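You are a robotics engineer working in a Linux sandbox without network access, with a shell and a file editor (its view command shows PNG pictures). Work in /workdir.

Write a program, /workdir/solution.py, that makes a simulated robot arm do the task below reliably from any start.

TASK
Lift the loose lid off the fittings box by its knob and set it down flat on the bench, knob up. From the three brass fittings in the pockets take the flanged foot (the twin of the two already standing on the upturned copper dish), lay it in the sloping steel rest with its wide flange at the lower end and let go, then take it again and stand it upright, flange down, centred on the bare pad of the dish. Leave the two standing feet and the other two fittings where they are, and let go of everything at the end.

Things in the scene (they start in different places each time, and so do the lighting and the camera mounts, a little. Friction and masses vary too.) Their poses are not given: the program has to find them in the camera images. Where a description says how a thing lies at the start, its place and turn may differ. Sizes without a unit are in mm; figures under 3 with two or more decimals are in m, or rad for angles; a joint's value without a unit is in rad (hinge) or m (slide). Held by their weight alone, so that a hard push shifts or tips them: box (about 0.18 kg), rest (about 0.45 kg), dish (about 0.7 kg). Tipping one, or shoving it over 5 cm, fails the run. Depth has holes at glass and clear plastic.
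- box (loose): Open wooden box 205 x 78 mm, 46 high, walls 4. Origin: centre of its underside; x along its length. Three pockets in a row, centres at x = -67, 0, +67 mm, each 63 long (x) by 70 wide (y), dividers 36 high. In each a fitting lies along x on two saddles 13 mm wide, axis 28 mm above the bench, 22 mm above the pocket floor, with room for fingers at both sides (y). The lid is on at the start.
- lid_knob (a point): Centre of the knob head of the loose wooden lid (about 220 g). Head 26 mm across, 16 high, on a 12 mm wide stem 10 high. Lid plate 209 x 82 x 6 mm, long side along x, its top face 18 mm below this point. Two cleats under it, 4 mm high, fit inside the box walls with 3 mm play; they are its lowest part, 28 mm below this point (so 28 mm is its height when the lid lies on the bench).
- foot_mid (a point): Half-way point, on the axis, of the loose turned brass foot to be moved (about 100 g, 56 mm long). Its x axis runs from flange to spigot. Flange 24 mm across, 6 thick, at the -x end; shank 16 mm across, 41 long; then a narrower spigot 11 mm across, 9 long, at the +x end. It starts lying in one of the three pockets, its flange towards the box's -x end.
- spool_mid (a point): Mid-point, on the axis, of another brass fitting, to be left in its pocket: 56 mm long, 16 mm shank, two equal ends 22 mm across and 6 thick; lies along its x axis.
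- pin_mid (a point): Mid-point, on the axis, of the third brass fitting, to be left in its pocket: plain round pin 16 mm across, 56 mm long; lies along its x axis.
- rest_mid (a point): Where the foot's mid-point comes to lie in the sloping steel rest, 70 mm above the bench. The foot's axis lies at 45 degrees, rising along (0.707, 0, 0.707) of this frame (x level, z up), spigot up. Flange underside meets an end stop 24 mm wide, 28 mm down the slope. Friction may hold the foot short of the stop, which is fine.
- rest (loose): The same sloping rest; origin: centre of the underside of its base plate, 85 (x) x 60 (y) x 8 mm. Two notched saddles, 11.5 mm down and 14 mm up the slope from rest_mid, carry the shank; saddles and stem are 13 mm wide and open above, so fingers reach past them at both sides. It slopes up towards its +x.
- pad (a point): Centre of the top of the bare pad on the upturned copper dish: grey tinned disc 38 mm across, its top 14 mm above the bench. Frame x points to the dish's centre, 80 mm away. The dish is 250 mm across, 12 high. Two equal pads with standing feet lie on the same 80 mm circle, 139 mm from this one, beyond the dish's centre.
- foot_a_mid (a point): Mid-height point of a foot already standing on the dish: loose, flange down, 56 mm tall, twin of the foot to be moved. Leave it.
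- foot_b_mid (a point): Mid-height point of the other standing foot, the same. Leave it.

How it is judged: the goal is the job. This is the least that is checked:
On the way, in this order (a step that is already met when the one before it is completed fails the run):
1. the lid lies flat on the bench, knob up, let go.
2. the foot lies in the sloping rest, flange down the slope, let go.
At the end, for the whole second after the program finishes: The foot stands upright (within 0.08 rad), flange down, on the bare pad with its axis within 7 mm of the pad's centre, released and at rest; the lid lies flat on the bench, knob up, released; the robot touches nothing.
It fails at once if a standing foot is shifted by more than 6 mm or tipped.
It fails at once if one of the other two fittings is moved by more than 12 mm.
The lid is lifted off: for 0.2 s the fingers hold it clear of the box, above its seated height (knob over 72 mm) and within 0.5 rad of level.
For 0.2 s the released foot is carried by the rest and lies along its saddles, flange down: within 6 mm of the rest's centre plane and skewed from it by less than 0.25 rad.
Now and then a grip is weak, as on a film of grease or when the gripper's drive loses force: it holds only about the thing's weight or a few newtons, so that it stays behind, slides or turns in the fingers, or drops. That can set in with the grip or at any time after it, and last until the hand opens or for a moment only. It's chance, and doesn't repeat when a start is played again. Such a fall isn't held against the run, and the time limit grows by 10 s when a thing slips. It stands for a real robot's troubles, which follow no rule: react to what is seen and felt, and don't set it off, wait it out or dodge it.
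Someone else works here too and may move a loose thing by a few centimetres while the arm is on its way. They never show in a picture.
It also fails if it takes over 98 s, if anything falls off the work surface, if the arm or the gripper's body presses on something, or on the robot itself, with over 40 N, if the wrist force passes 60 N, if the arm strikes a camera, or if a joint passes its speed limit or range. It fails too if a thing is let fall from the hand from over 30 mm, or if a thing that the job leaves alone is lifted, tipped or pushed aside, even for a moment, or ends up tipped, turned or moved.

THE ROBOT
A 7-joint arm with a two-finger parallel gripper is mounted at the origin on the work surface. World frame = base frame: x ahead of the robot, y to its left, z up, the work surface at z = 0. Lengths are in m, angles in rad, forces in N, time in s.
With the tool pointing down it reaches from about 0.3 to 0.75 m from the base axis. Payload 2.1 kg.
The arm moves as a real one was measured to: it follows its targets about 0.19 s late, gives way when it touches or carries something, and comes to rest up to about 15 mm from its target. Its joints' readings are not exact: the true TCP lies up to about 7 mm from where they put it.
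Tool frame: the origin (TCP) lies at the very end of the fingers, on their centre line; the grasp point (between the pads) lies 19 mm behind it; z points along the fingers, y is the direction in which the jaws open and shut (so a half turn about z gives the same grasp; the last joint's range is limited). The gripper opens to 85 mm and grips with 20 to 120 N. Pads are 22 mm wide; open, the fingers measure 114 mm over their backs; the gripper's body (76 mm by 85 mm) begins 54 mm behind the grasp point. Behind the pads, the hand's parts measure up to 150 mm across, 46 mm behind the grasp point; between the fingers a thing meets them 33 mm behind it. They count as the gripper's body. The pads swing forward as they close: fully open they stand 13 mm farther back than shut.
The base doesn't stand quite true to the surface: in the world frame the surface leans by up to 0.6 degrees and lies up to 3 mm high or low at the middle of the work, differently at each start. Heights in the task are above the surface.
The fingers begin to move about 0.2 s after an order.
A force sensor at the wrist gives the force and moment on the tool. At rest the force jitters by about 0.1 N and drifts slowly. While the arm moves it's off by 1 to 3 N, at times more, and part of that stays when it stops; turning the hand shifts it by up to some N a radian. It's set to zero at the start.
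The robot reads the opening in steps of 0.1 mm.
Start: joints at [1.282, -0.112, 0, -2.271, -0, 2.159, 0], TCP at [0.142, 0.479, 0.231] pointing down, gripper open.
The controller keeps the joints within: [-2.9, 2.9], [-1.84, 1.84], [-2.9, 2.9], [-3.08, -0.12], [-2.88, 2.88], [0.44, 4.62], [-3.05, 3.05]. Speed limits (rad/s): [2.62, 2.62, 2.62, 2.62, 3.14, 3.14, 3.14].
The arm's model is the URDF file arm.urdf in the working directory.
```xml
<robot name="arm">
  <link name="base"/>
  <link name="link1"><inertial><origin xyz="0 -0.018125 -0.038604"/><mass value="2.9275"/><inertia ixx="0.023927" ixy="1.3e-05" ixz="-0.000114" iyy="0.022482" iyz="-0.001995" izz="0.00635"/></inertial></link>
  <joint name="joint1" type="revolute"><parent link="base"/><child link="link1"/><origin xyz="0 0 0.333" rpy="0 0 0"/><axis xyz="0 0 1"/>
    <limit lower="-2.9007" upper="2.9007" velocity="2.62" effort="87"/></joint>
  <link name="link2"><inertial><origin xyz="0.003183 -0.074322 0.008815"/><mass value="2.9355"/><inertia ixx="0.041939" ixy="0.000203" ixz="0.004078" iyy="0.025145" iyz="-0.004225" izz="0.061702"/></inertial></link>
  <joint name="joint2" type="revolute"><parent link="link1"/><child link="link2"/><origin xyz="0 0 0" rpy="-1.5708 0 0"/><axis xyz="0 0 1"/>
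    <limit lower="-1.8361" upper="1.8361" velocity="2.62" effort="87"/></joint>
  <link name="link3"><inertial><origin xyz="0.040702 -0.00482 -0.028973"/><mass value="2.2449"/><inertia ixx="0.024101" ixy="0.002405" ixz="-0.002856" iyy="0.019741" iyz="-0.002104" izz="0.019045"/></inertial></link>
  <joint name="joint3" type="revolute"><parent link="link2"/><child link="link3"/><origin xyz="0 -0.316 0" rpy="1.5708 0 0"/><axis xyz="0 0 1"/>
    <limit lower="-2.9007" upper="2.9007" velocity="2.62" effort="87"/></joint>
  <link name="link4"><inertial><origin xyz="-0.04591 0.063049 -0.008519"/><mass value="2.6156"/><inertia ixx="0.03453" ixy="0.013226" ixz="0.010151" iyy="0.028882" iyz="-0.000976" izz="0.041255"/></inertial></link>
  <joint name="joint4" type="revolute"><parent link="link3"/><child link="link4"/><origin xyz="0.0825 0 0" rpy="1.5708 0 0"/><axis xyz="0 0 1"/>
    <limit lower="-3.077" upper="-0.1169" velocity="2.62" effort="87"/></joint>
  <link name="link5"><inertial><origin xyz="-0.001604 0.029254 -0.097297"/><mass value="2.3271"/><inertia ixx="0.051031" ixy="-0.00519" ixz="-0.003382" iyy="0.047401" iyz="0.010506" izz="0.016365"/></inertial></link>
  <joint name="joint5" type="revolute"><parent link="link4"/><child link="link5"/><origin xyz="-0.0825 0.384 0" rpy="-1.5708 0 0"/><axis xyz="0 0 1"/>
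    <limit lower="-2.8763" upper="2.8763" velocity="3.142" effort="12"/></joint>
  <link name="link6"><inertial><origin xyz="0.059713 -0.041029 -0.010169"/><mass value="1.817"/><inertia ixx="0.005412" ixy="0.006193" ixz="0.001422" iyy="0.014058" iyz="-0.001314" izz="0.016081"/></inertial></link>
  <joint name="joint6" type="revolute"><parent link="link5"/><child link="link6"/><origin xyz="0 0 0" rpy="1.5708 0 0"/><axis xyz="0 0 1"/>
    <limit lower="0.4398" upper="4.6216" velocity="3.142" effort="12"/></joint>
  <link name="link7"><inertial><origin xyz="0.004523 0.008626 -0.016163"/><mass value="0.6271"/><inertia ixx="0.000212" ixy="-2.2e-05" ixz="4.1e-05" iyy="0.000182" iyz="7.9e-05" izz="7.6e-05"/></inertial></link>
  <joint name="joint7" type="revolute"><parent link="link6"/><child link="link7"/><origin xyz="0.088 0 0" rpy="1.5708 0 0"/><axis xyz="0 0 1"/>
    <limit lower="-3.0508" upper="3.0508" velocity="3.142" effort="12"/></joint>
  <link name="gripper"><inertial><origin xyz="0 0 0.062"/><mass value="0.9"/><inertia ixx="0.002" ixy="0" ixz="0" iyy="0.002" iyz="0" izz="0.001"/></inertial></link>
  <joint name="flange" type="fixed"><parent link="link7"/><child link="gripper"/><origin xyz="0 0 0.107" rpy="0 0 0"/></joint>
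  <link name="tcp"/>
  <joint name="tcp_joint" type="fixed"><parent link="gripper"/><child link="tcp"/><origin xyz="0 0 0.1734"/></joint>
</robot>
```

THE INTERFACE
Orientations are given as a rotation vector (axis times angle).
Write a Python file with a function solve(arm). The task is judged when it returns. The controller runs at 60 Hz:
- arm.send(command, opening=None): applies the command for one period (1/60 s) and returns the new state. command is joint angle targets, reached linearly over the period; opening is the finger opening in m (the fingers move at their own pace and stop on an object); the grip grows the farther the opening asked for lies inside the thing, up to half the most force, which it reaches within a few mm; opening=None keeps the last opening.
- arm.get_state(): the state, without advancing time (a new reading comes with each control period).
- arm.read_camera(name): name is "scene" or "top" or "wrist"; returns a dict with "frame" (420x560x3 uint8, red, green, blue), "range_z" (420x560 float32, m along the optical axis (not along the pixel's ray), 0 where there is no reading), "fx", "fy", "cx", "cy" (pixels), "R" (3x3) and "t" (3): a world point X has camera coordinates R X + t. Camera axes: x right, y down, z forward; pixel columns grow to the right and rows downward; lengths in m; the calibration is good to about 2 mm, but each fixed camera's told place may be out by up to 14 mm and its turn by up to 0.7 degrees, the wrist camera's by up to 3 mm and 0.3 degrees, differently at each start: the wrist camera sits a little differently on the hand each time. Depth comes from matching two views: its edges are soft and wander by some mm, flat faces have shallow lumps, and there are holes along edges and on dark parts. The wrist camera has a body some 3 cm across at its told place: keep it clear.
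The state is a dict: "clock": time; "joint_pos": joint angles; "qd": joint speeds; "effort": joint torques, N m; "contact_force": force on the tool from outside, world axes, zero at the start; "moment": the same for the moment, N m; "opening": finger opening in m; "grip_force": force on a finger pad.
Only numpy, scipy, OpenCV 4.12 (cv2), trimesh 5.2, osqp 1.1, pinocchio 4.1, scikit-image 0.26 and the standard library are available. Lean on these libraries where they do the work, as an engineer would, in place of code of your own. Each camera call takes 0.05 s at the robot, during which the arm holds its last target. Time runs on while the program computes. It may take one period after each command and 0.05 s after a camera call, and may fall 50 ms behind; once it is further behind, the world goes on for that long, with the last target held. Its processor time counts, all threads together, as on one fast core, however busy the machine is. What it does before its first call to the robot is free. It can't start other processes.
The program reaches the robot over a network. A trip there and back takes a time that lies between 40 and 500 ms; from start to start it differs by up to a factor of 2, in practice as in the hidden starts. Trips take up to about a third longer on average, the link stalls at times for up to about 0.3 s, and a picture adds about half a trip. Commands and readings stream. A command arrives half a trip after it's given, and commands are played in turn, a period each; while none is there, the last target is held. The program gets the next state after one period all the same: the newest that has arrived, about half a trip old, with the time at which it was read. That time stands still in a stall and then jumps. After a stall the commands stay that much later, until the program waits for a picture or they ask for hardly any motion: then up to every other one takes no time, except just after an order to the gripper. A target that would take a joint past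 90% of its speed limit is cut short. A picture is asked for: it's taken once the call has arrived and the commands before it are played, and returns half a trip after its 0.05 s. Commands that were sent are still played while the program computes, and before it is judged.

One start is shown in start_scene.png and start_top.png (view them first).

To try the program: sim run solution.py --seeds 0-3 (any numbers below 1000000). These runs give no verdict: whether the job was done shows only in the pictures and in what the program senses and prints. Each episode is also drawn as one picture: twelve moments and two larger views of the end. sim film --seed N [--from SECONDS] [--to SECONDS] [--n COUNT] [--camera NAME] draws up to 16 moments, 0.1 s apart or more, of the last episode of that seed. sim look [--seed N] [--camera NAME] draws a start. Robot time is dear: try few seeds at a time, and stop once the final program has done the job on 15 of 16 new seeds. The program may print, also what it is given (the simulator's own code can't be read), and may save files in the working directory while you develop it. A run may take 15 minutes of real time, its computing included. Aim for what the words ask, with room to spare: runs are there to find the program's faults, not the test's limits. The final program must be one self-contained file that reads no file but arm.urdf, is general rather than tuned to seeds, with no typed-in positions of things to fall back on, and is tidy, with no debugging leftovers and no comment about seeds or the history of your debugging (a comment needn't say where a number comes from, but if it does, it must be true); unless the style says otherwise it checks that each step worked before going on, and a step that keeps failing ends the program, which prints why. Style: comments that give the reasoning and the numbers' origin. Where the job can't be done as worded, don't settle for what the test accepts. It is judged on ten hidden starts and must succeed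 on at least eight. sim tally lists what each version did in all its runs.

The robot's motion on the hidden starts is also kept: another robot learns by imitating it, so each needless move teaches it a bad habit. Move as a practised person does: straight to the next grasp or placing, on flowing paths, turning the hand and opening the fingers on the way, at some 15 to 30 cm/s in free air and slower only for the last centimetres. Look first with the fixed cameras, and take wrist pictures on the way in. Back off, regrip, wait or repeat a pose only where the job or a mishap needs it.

View /workdir/start_scene.png

View /workdir/start_top.png

```bash
cd /workdir; ls -la; sim --help; sim run --help; sim look --help; sim film --help; nproc; python3 -V; python3 -c "import matplotlib"
```

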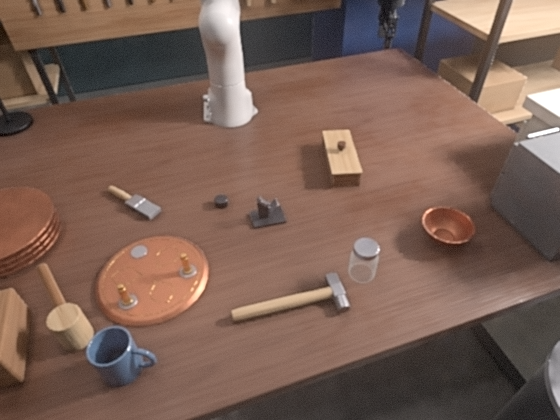

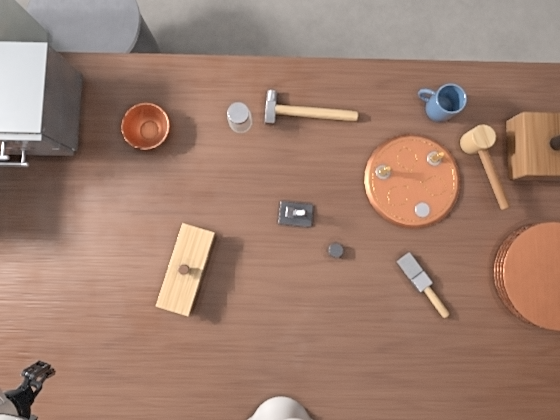

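```text
total 628
drwxr-xr-x  3 agent agent   4096 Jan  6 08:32 .
drwxr-xr-x 23 root  root    4096 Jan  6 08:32 ..
-rw-r--r--  1 agent agent   3548 Jan  1  1970 arm.urdf
drwxr-xr-x  2 agent agent   4096 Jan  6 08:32 pics
-rw-r--r--  1 agent agent 336565 Jan  1  1970 start_scene.png
-rw-r--r--  1 agent agent 283030 Jan  1  1970 start_top.png
usage: sim [-h] {run,look,film,tally} ...

positional arguments:
  {run,look,film,tally}

options:
  -h, --help            show this help message and exit
usage: sim run [-h] [--seeds SEEDS] [--film] program

positional arguments:
  program

options:
  -h, --help     show this help message and exit
  --seeds SEEDS
  --film
usage: sim look [-h] [--seed SEED] [--camera CAMERA]

options:
  -h, --help       show this help message and exit
  --seed SEED
  --camera CAMERA
usage: sim film [-h] [--seed SEED] [--from START] [--to STOP] [--n N]
                [--camera CAMERA]

options:
  -h, --help       show this help message and exit
  --seed SEED
  --from START
  --to STOP
  --n N
  --camera CAMERA
4
Python 3.13.15
Traceback (most recent call last):
  File "<string>", line 1, in <module>
    import matplotlib
ModuleNotFoundError: No module named 'matplotlib'
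```

```bash
cd /workdir; for s in 1 2 3 4 5 6; do sim look --seed $s --camera top; done; sim look --seed 1 --camera wrist; ls pics; sim tally
```

```text
picture: /workdir/pics/look_1.png
picture: /workdir/pics/look_2.png
picture: /workdir/pics/look_3.png
picture: /workdir/pics/look_4.png
picture: /workdir/pics/look_5.png
picture: /workdir/pics/look_6.png
picture: /workdir/pics/look_7.png
look_1.png
look_2.png
look_3.png
look_4.png
look_5.png
look_6.png
look_7.png
no runs yet
```

```bash
cd /workdir; python3 -c "
import cv2,numpy as np
I=[cv2.imread(f'pics/look_{i}.png') for i in range(1,8)]
print([i.shape for i in I])
cv2.imwrite('m.png',np.vstack([np.hstack(I[:3]),np.hstack(I[3:6])]))"
```

View /workdir/m.png

View /workdir/pics/look_7.png

```text
[(420, 560, 3), (420, 560, 3), (420, 560, 3), (420, 560, 3), (420, 560, 3), (420, 560, 3), (420, 560, 3)]
```

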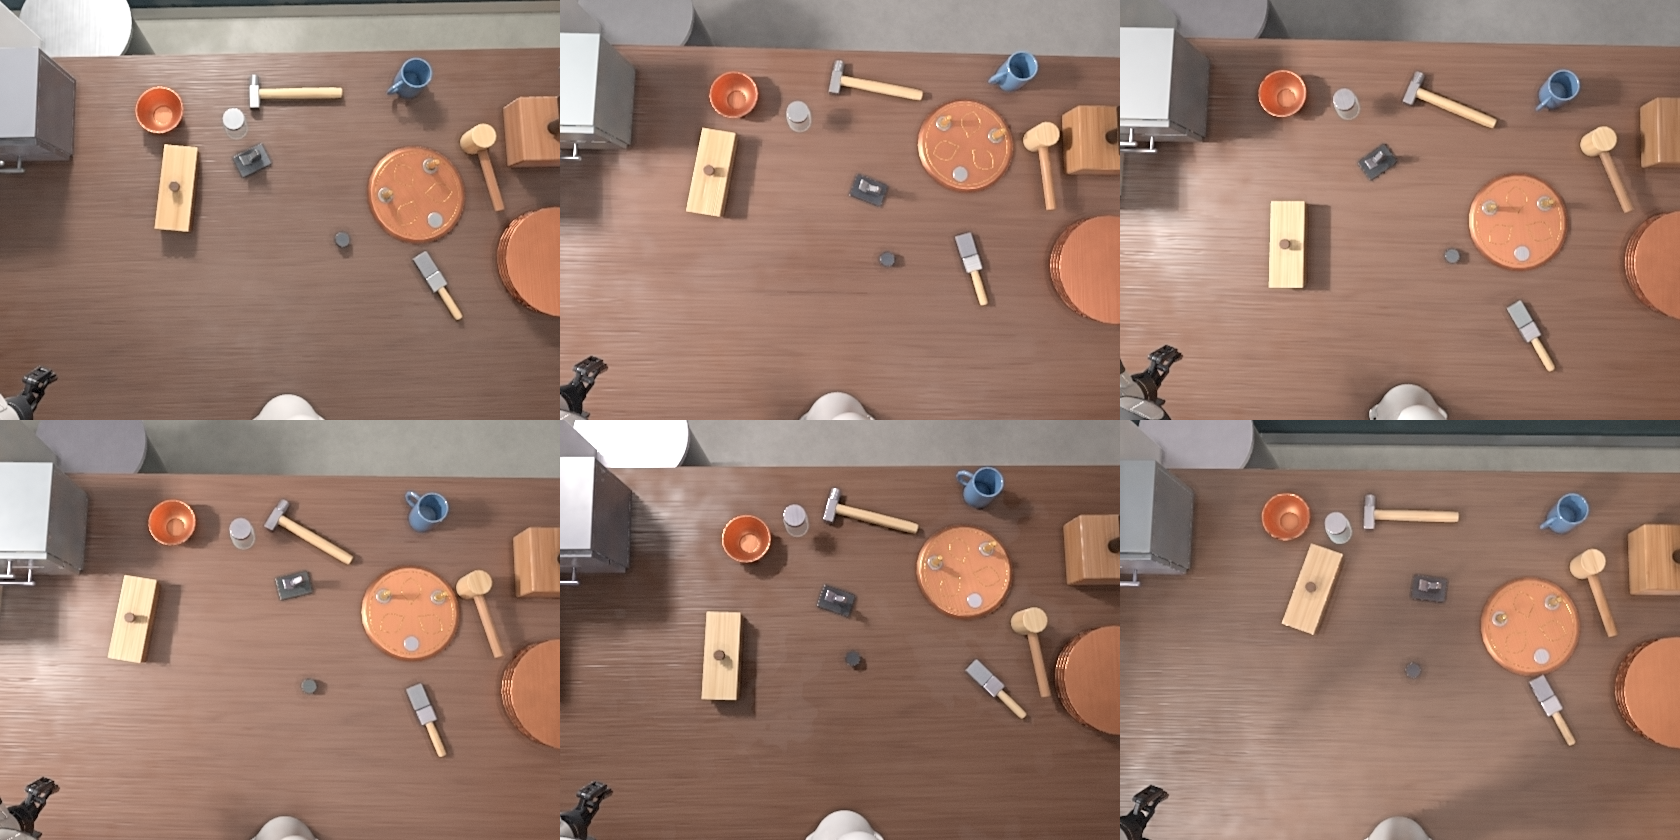

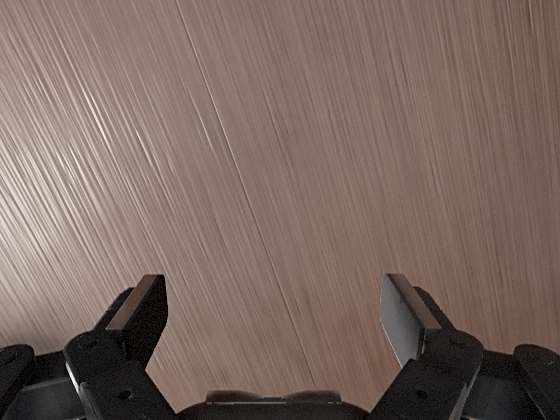

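```bash
cd /workdir; mkdir -p data; cat > grab.py <<'E'
import pickle,time,os
import numpy as np
def solve(arm):
    s=arm.get_state(); print(s)
    d={'s':s}
    for c in('top','scene','wrist'):
        d[c]=arm.read_camera(c); print(c,arm.get_state()['clock'])
    for i in range(20):
        s=arm.send(d['s']['joint_pos']); print(round(s['clock'],3),end=' ')
    n=len([f for f in os.listdir('data') if f.startswith('g')])
    pickle.dump(d,open(f'data/g{n}.pkl','wb'))
E
sim run grab.py --seeds 0-3; ls data; sim tally
```

```text
seed 0: ran (2.12 s)
  peaks (forces smoothed over 0.04 s; joint_speed as a share of its limit): {'wrist_N': 0.05, 'joint_speed': 0.0}
  printed:
    {'clock': 0.0, 'joint_pos': array([ 1.28198437e+00, -1.12223347e-01,  2.98007296e-05, -2.27117182e+00,
           -3.09928656e-07,  2.15892292e+00,  2.92743035e-05]), 'qd': array([-7.30523664e-04, -2.51245328e-04, -8.23490573e-04,  4.54139128e-05,
            3.94445162e-04,  1.24196815e-03,  3.14321679e-05]), 'effort': array([ -0.05499617, -26.78033109,  -0.15438841,  22.78800736,
             0.65916106,   2.3778136 ,   0.08300192]), 'contact_force': array([0., 0., 0.]), 'moment': array([-0.00244904, -0.00158413, -0.00368374]), 'grip_force': 0.0, 'opening': 0.085386}
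    top 0.1167
    scene 0.2667
    wrist 0.4167
    0.433 0.45 0.467 0.483 0.5 0.517 0.533 0.55 0.567 0.583 0.6 0.617 0.633 0.65 0.667 0.683 0.7 0.717 0.733 0.75 
seed 1: ran (2.14 s)
  peaks (forces smoothed over 0.04 s; joint_speed as a share of its limit): {'wrist_N': 0.03, 'joint_speed': 0.0}
  printed:
    {'clock': 0.0, 'joint_pos': array([ 1.28200320e+00, -1.12200158e-01,  3.56055426e-06, -2.27118472e+00,
            5.13132147e-06,  2.15897423e+00, -7.87266740e-06]), 'qd': array([-6.25840077e-04,  2.38401802e-04,  8.27392503e-04,  5.56809129e-04,
            4.63107244e-04,  4.72865968e-04,  2.36874467e-05]), 'effort': array([ -0.22065733, -26.56156696,  -0.33558814,  22.86799681,
             0.66693427,   2.39739807,   0.08261741]), 'contact_force': array([0., 0., 0.]), 'moment': array([ 0.00363515, -0.00831707,  0.00246069]), 'grip_force': 0.0, 'opening': 0.085386}
    top 0.125
    scene 0.275
    wrist 0.4333
    0.45 0.467 0.483 0.5 0.517 0.533 0.55 0.567 0.583 0.6 0.617 0.633 0.65 0.667 0.683 0.7 0.717 0.733 0.75 0.767 
seed 2: ran (2.33 s)
  peaks (forces smoothed over 0.04 s; joint_speed as a share of its limit): {'wrist_N': 0.03, 'joint_speed': 0.0}
  printed:
    {'clock': 0.0, 'joint_pos': array([ 1.28202851e+00, -1.12206596e-01,  1.56357893e-05, -2.27117488e+00,
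           -1.53695853e-05,  2.15898757e+00,  4.59819871e-06]), 'qd': array([ 6.13816918e-04, -4.61932242e-04,  1.44009139e-04, -1.19259440e-03,
            1.22638154e-04,  1.53136352e-04,  1.53399268e-05]), 'effort': array([-1.47502910e-02, -2.68278554e+01, -1.16599418e-01,  2.27711425e+01,
            6.60646450e-01,  2.37434424e+00,  7.56975751e-02]), 'contact_force': array([0., 0., 0.]), 'moment': array([ 0.0009155 ,  0.00477623, -0.00260131]), 'grip_force': 0.0, 'opening': 0.085386}
    top 0.15
    scene 0.3583
    wrist 0.5833
    0.6 0.617 0.625 0.65 0.667 0.683 0.7 0.717 0.725 0.742 0.767 0.783 0.8 0.817 0.833 0.85 0.867 0.875 0.9 0.917 
seed 3: ran (2.18 s)
  peaks (forces smoothed over 0.04 s; joint_speed as a share of its limit): {'wrist_N': 0.04, 'joint_speed': 0.0}
  printed:
    {'clock': 0.0, 'joint_pos': array([ 1.28201030e+00, -1.12207993e-01, -3.01140839e-06, -2.27117454e+00,
            3.03759948e-05,  2.15896232e+00,  1.04960790e-05]), 'qd': array([ 7.07158376e-05,  3.71135472e-04, -3.08337840e-04, -3.21764325e-04,
           -3.40898157e-05, -5.31528465e-04, -2.08712423e-04]), 'effort': array([  0.23122961, -26.78384711,   0.14911524,  22.7781491 ,
             0.66405178,   2.38099091,   0.08405159]), 'contact_force': array([0., 0., 0.]), 'moment': array([-0.00241935, -0.00336334, -0.00514313]), 'grip_force': 0.0, 'opening': 0.085386}
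    top 0.1333
    scene 0.3
    wrist 0.4583
    0.475 0.492 0.517 0.525 0.542 0.558 0.583 0.592 0.617 0.625 0.642 0.667 0.683 0.7 0.708 0.725 0.742 0.767 0.783 0.8 
seed 0 drawn, picture: /workdir/pics/film_4_0.png
seed 1 drawn, picture: /workdir/pics/film_4_1.png
seed 2 drawn, picture: /workdir/pics/film_4_2.png
seed 3 drawn, picture: /workdir/pics/film_4_3.png
4 run
g0.pkl
g1.pkl
g2.pkl
g3.pkl
version 1, grab.py: 4 runs, on seeds 0-3; peak wrist force 0 N, highest fall 0 mm, largest shift of a thing to be left alone 0 mm
The program as it stands hasn't run.
```

```bash
cd /workdir; cat > t1.py <<'E'
import pickle,numpy as np,cv2,pinocchio as pin
np.set_printoptions(precision=4,suppress=True)
m=pin.buildModelFromUrdf('arm.urdf');dd=m.createData()
def cloud(c):
    v,u=np.mgrid[:420,:560];z=c['range_z']
    P=np.stack([(u-c['cx'])/c['fx']*z,(v-c['cy'])/c['fy']*z,z],-1)
    return (P-c['t'])@c['R']
for n in range(4):
    d=pickle.load(open(f'data/g{n}.pkl','rb'))
    pin.framesForwardKinematics(m,dd,d['s']['joint_pos']);T=dd.oMf[m.getFrameId('tcp')]
    if n==0: print(T)
    o=[]
    for k in('top','scene','wrist'):
        c=d[k];R=np.array(c['R']);t=np.array(c['t']);print(k,c['fx'],c['fy'],c['cx'],c['cy'],-R.T@t,R[2],list(c))
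        if k=='wrist': print(T.rotation.T@(-R.T@t-T.translation),'\n',T.rotation.T@R.T)
        P=cloud(c);h=cv2.applyColorMap(np.clip((P[...,2]+.02)/.12*255,0,255).astype('u1'),cv2.COLORMAP_TURBO);h[c['range_z']==0]=0
        o.append(np.vstack([c['frame'][...,::-1],h]))
    cv2.imwrite(f'v{n}.png',np.hstack(o))
E
python3 t1.py
```

View /workdir/v0.png

View /workdir/pics/film_4_0.png

```text
  R =
    0.284817     0.958582  -3.2749e-05
    0.958582    -0.284817  5.32362e-06
-4.22436e-06 -3.29089e-05           -1
  p = 0.142342 0.479147 0.231428

top 482.66882220417824 482.66882220417824 280.7752547947708 194.04206691303673 [0.4209 0.0095 1.2322] [ 0.0964  0.0085 -0.9953] ['frame', 'range_z', 'fx', 'fy', 'cx', 'cy', 'R', 't']
scene 408.43819200322037 408.43819200322037 284.5870094739947 207.4651450084955 [ 1.2377 -0.2314  0.7542] [-0.6782  0.2298 -0.698 ] ['frame', 'range_z', 'fx', 'fy', 'cx', 'cy', 'R', 't']
wrist 366.3327068377002 366.3327068377002 274.58333764218276 204.81266903974802 [0.1227 0.405  0.3748] [ 0.0863  0.2849 -0.9547] ['frame', 'range_z', 'fx', 'fy', 'cx', 'cy', 'R', 't']
[-0.0767  0.0023 -0.1434] 
 [[ 0.0008  0.9547  0.2977]
 [-1.      0.0003  0.0016]
 [ 0.0014 -0.2977  0.9547]]
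top 482.66882220417824 482.66882220417824 280.7752547947708 194.04206691303673 [0.4119 0.0166 1.2239] [ 0.1122  0.0043 -0.9937] ['frame', 'range_z', 'fx', 'fy', 'cx', 'cy', 'R', 't']
scene 408.43819200322037 408.43819200322037 284.5870094739947 207.4651450084955 [ 1.2393 -0.2491  0.7205] [-0.6965  0.2687 -0.6654] ['frame', 'range_z', 'fx', 'fy', 'cx', 'cy', 'R', 't']
wrist 366.3327068377002 366.3327068377002 274.58333764218276 204.81266903974802 [0.1227 0.405  0.3748] [ 0.0863  0.2849 -0.9547] ['frame', 'range_z', 'fx', 'fy', 'cx', 'cy', 'R', 't']
[-0.0767  0.0023 -0.1434] 
 [[ 0.0008  0.9547  0.2977]
 [-1.      0.0004  0.0016]
 [ 0.0014 -0.2977  0.9547]]
top 482.66882220417824 482.66882220417824 280.7752547947708 194.04206691303673 [0.4179 0.02   1.238 ] [ 0.1211 -0.0162 -0.9925] ['frame', 'range_z', 'fx', 'fy', 'cx', 'cy', 'R', 't']
scene 408.43819200322037 408.43819200322037 284.5870094739947 207.4651450084955 [ 1.2415 -0.2194  0.7466] [-0.6897  0.2249 -0.6883] ['frame', 'range_z', 'fx', 'fy', 'cx', 'cy', 'R', 't']
wrist 366.3327068377002 366.3327068377002 274.58333764218276 204.81266903974802 [0.1227 0.405  0.3748] [ 0.0863  0.2849 -0.9547] ['frame', 'range_z', 'fx', 'fy', 'cx', 'cy', 'R', 't']
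[-0.0767  0.0023 -0.1434] 
 [[ 0.0009  0.9547  0.2976]
 [-1.      0.0004  0.0016]
 [ 0.0014 -0.2976  0.9547]]
top 482.66882220417824 482.66882220417824 280.7752547947708 194.04206691303673 [ 0.4303 -0.0041  1.2102] [ 0.1113  0.0027 -0.9938] ['frame', 'range_z', 'fx', 'fy', 'cx', 'cy', 'R', 't']
scene 408.43819200322037 408.43819200322037 284.5870094739947 207.4651450084955 [ 1.2268 -0.2325  0.7719] [-0.682   0.2447 -0.6892] ['frame', 'range_z', 'fx', 'fy', 'cx', 'cy', 'R', 't']
wrist 366.3327068377002 366.3327068377002 274.58333764218276 204.81266903974802 [0.1227 0.405  0.3748] [ 0.0863  0.2849 -0.9547] ['frame', 'range_z', 'fx', 'fy', 'cx', 'cy', 'R', 't']
[-0.0767  0.0023 -0.1434] 
 [[ 0.0008  0.9547  0.2977]
 [-1.      0.0004  0.0016]
 [ 0.0014 -0.2977  0.9547]]
```

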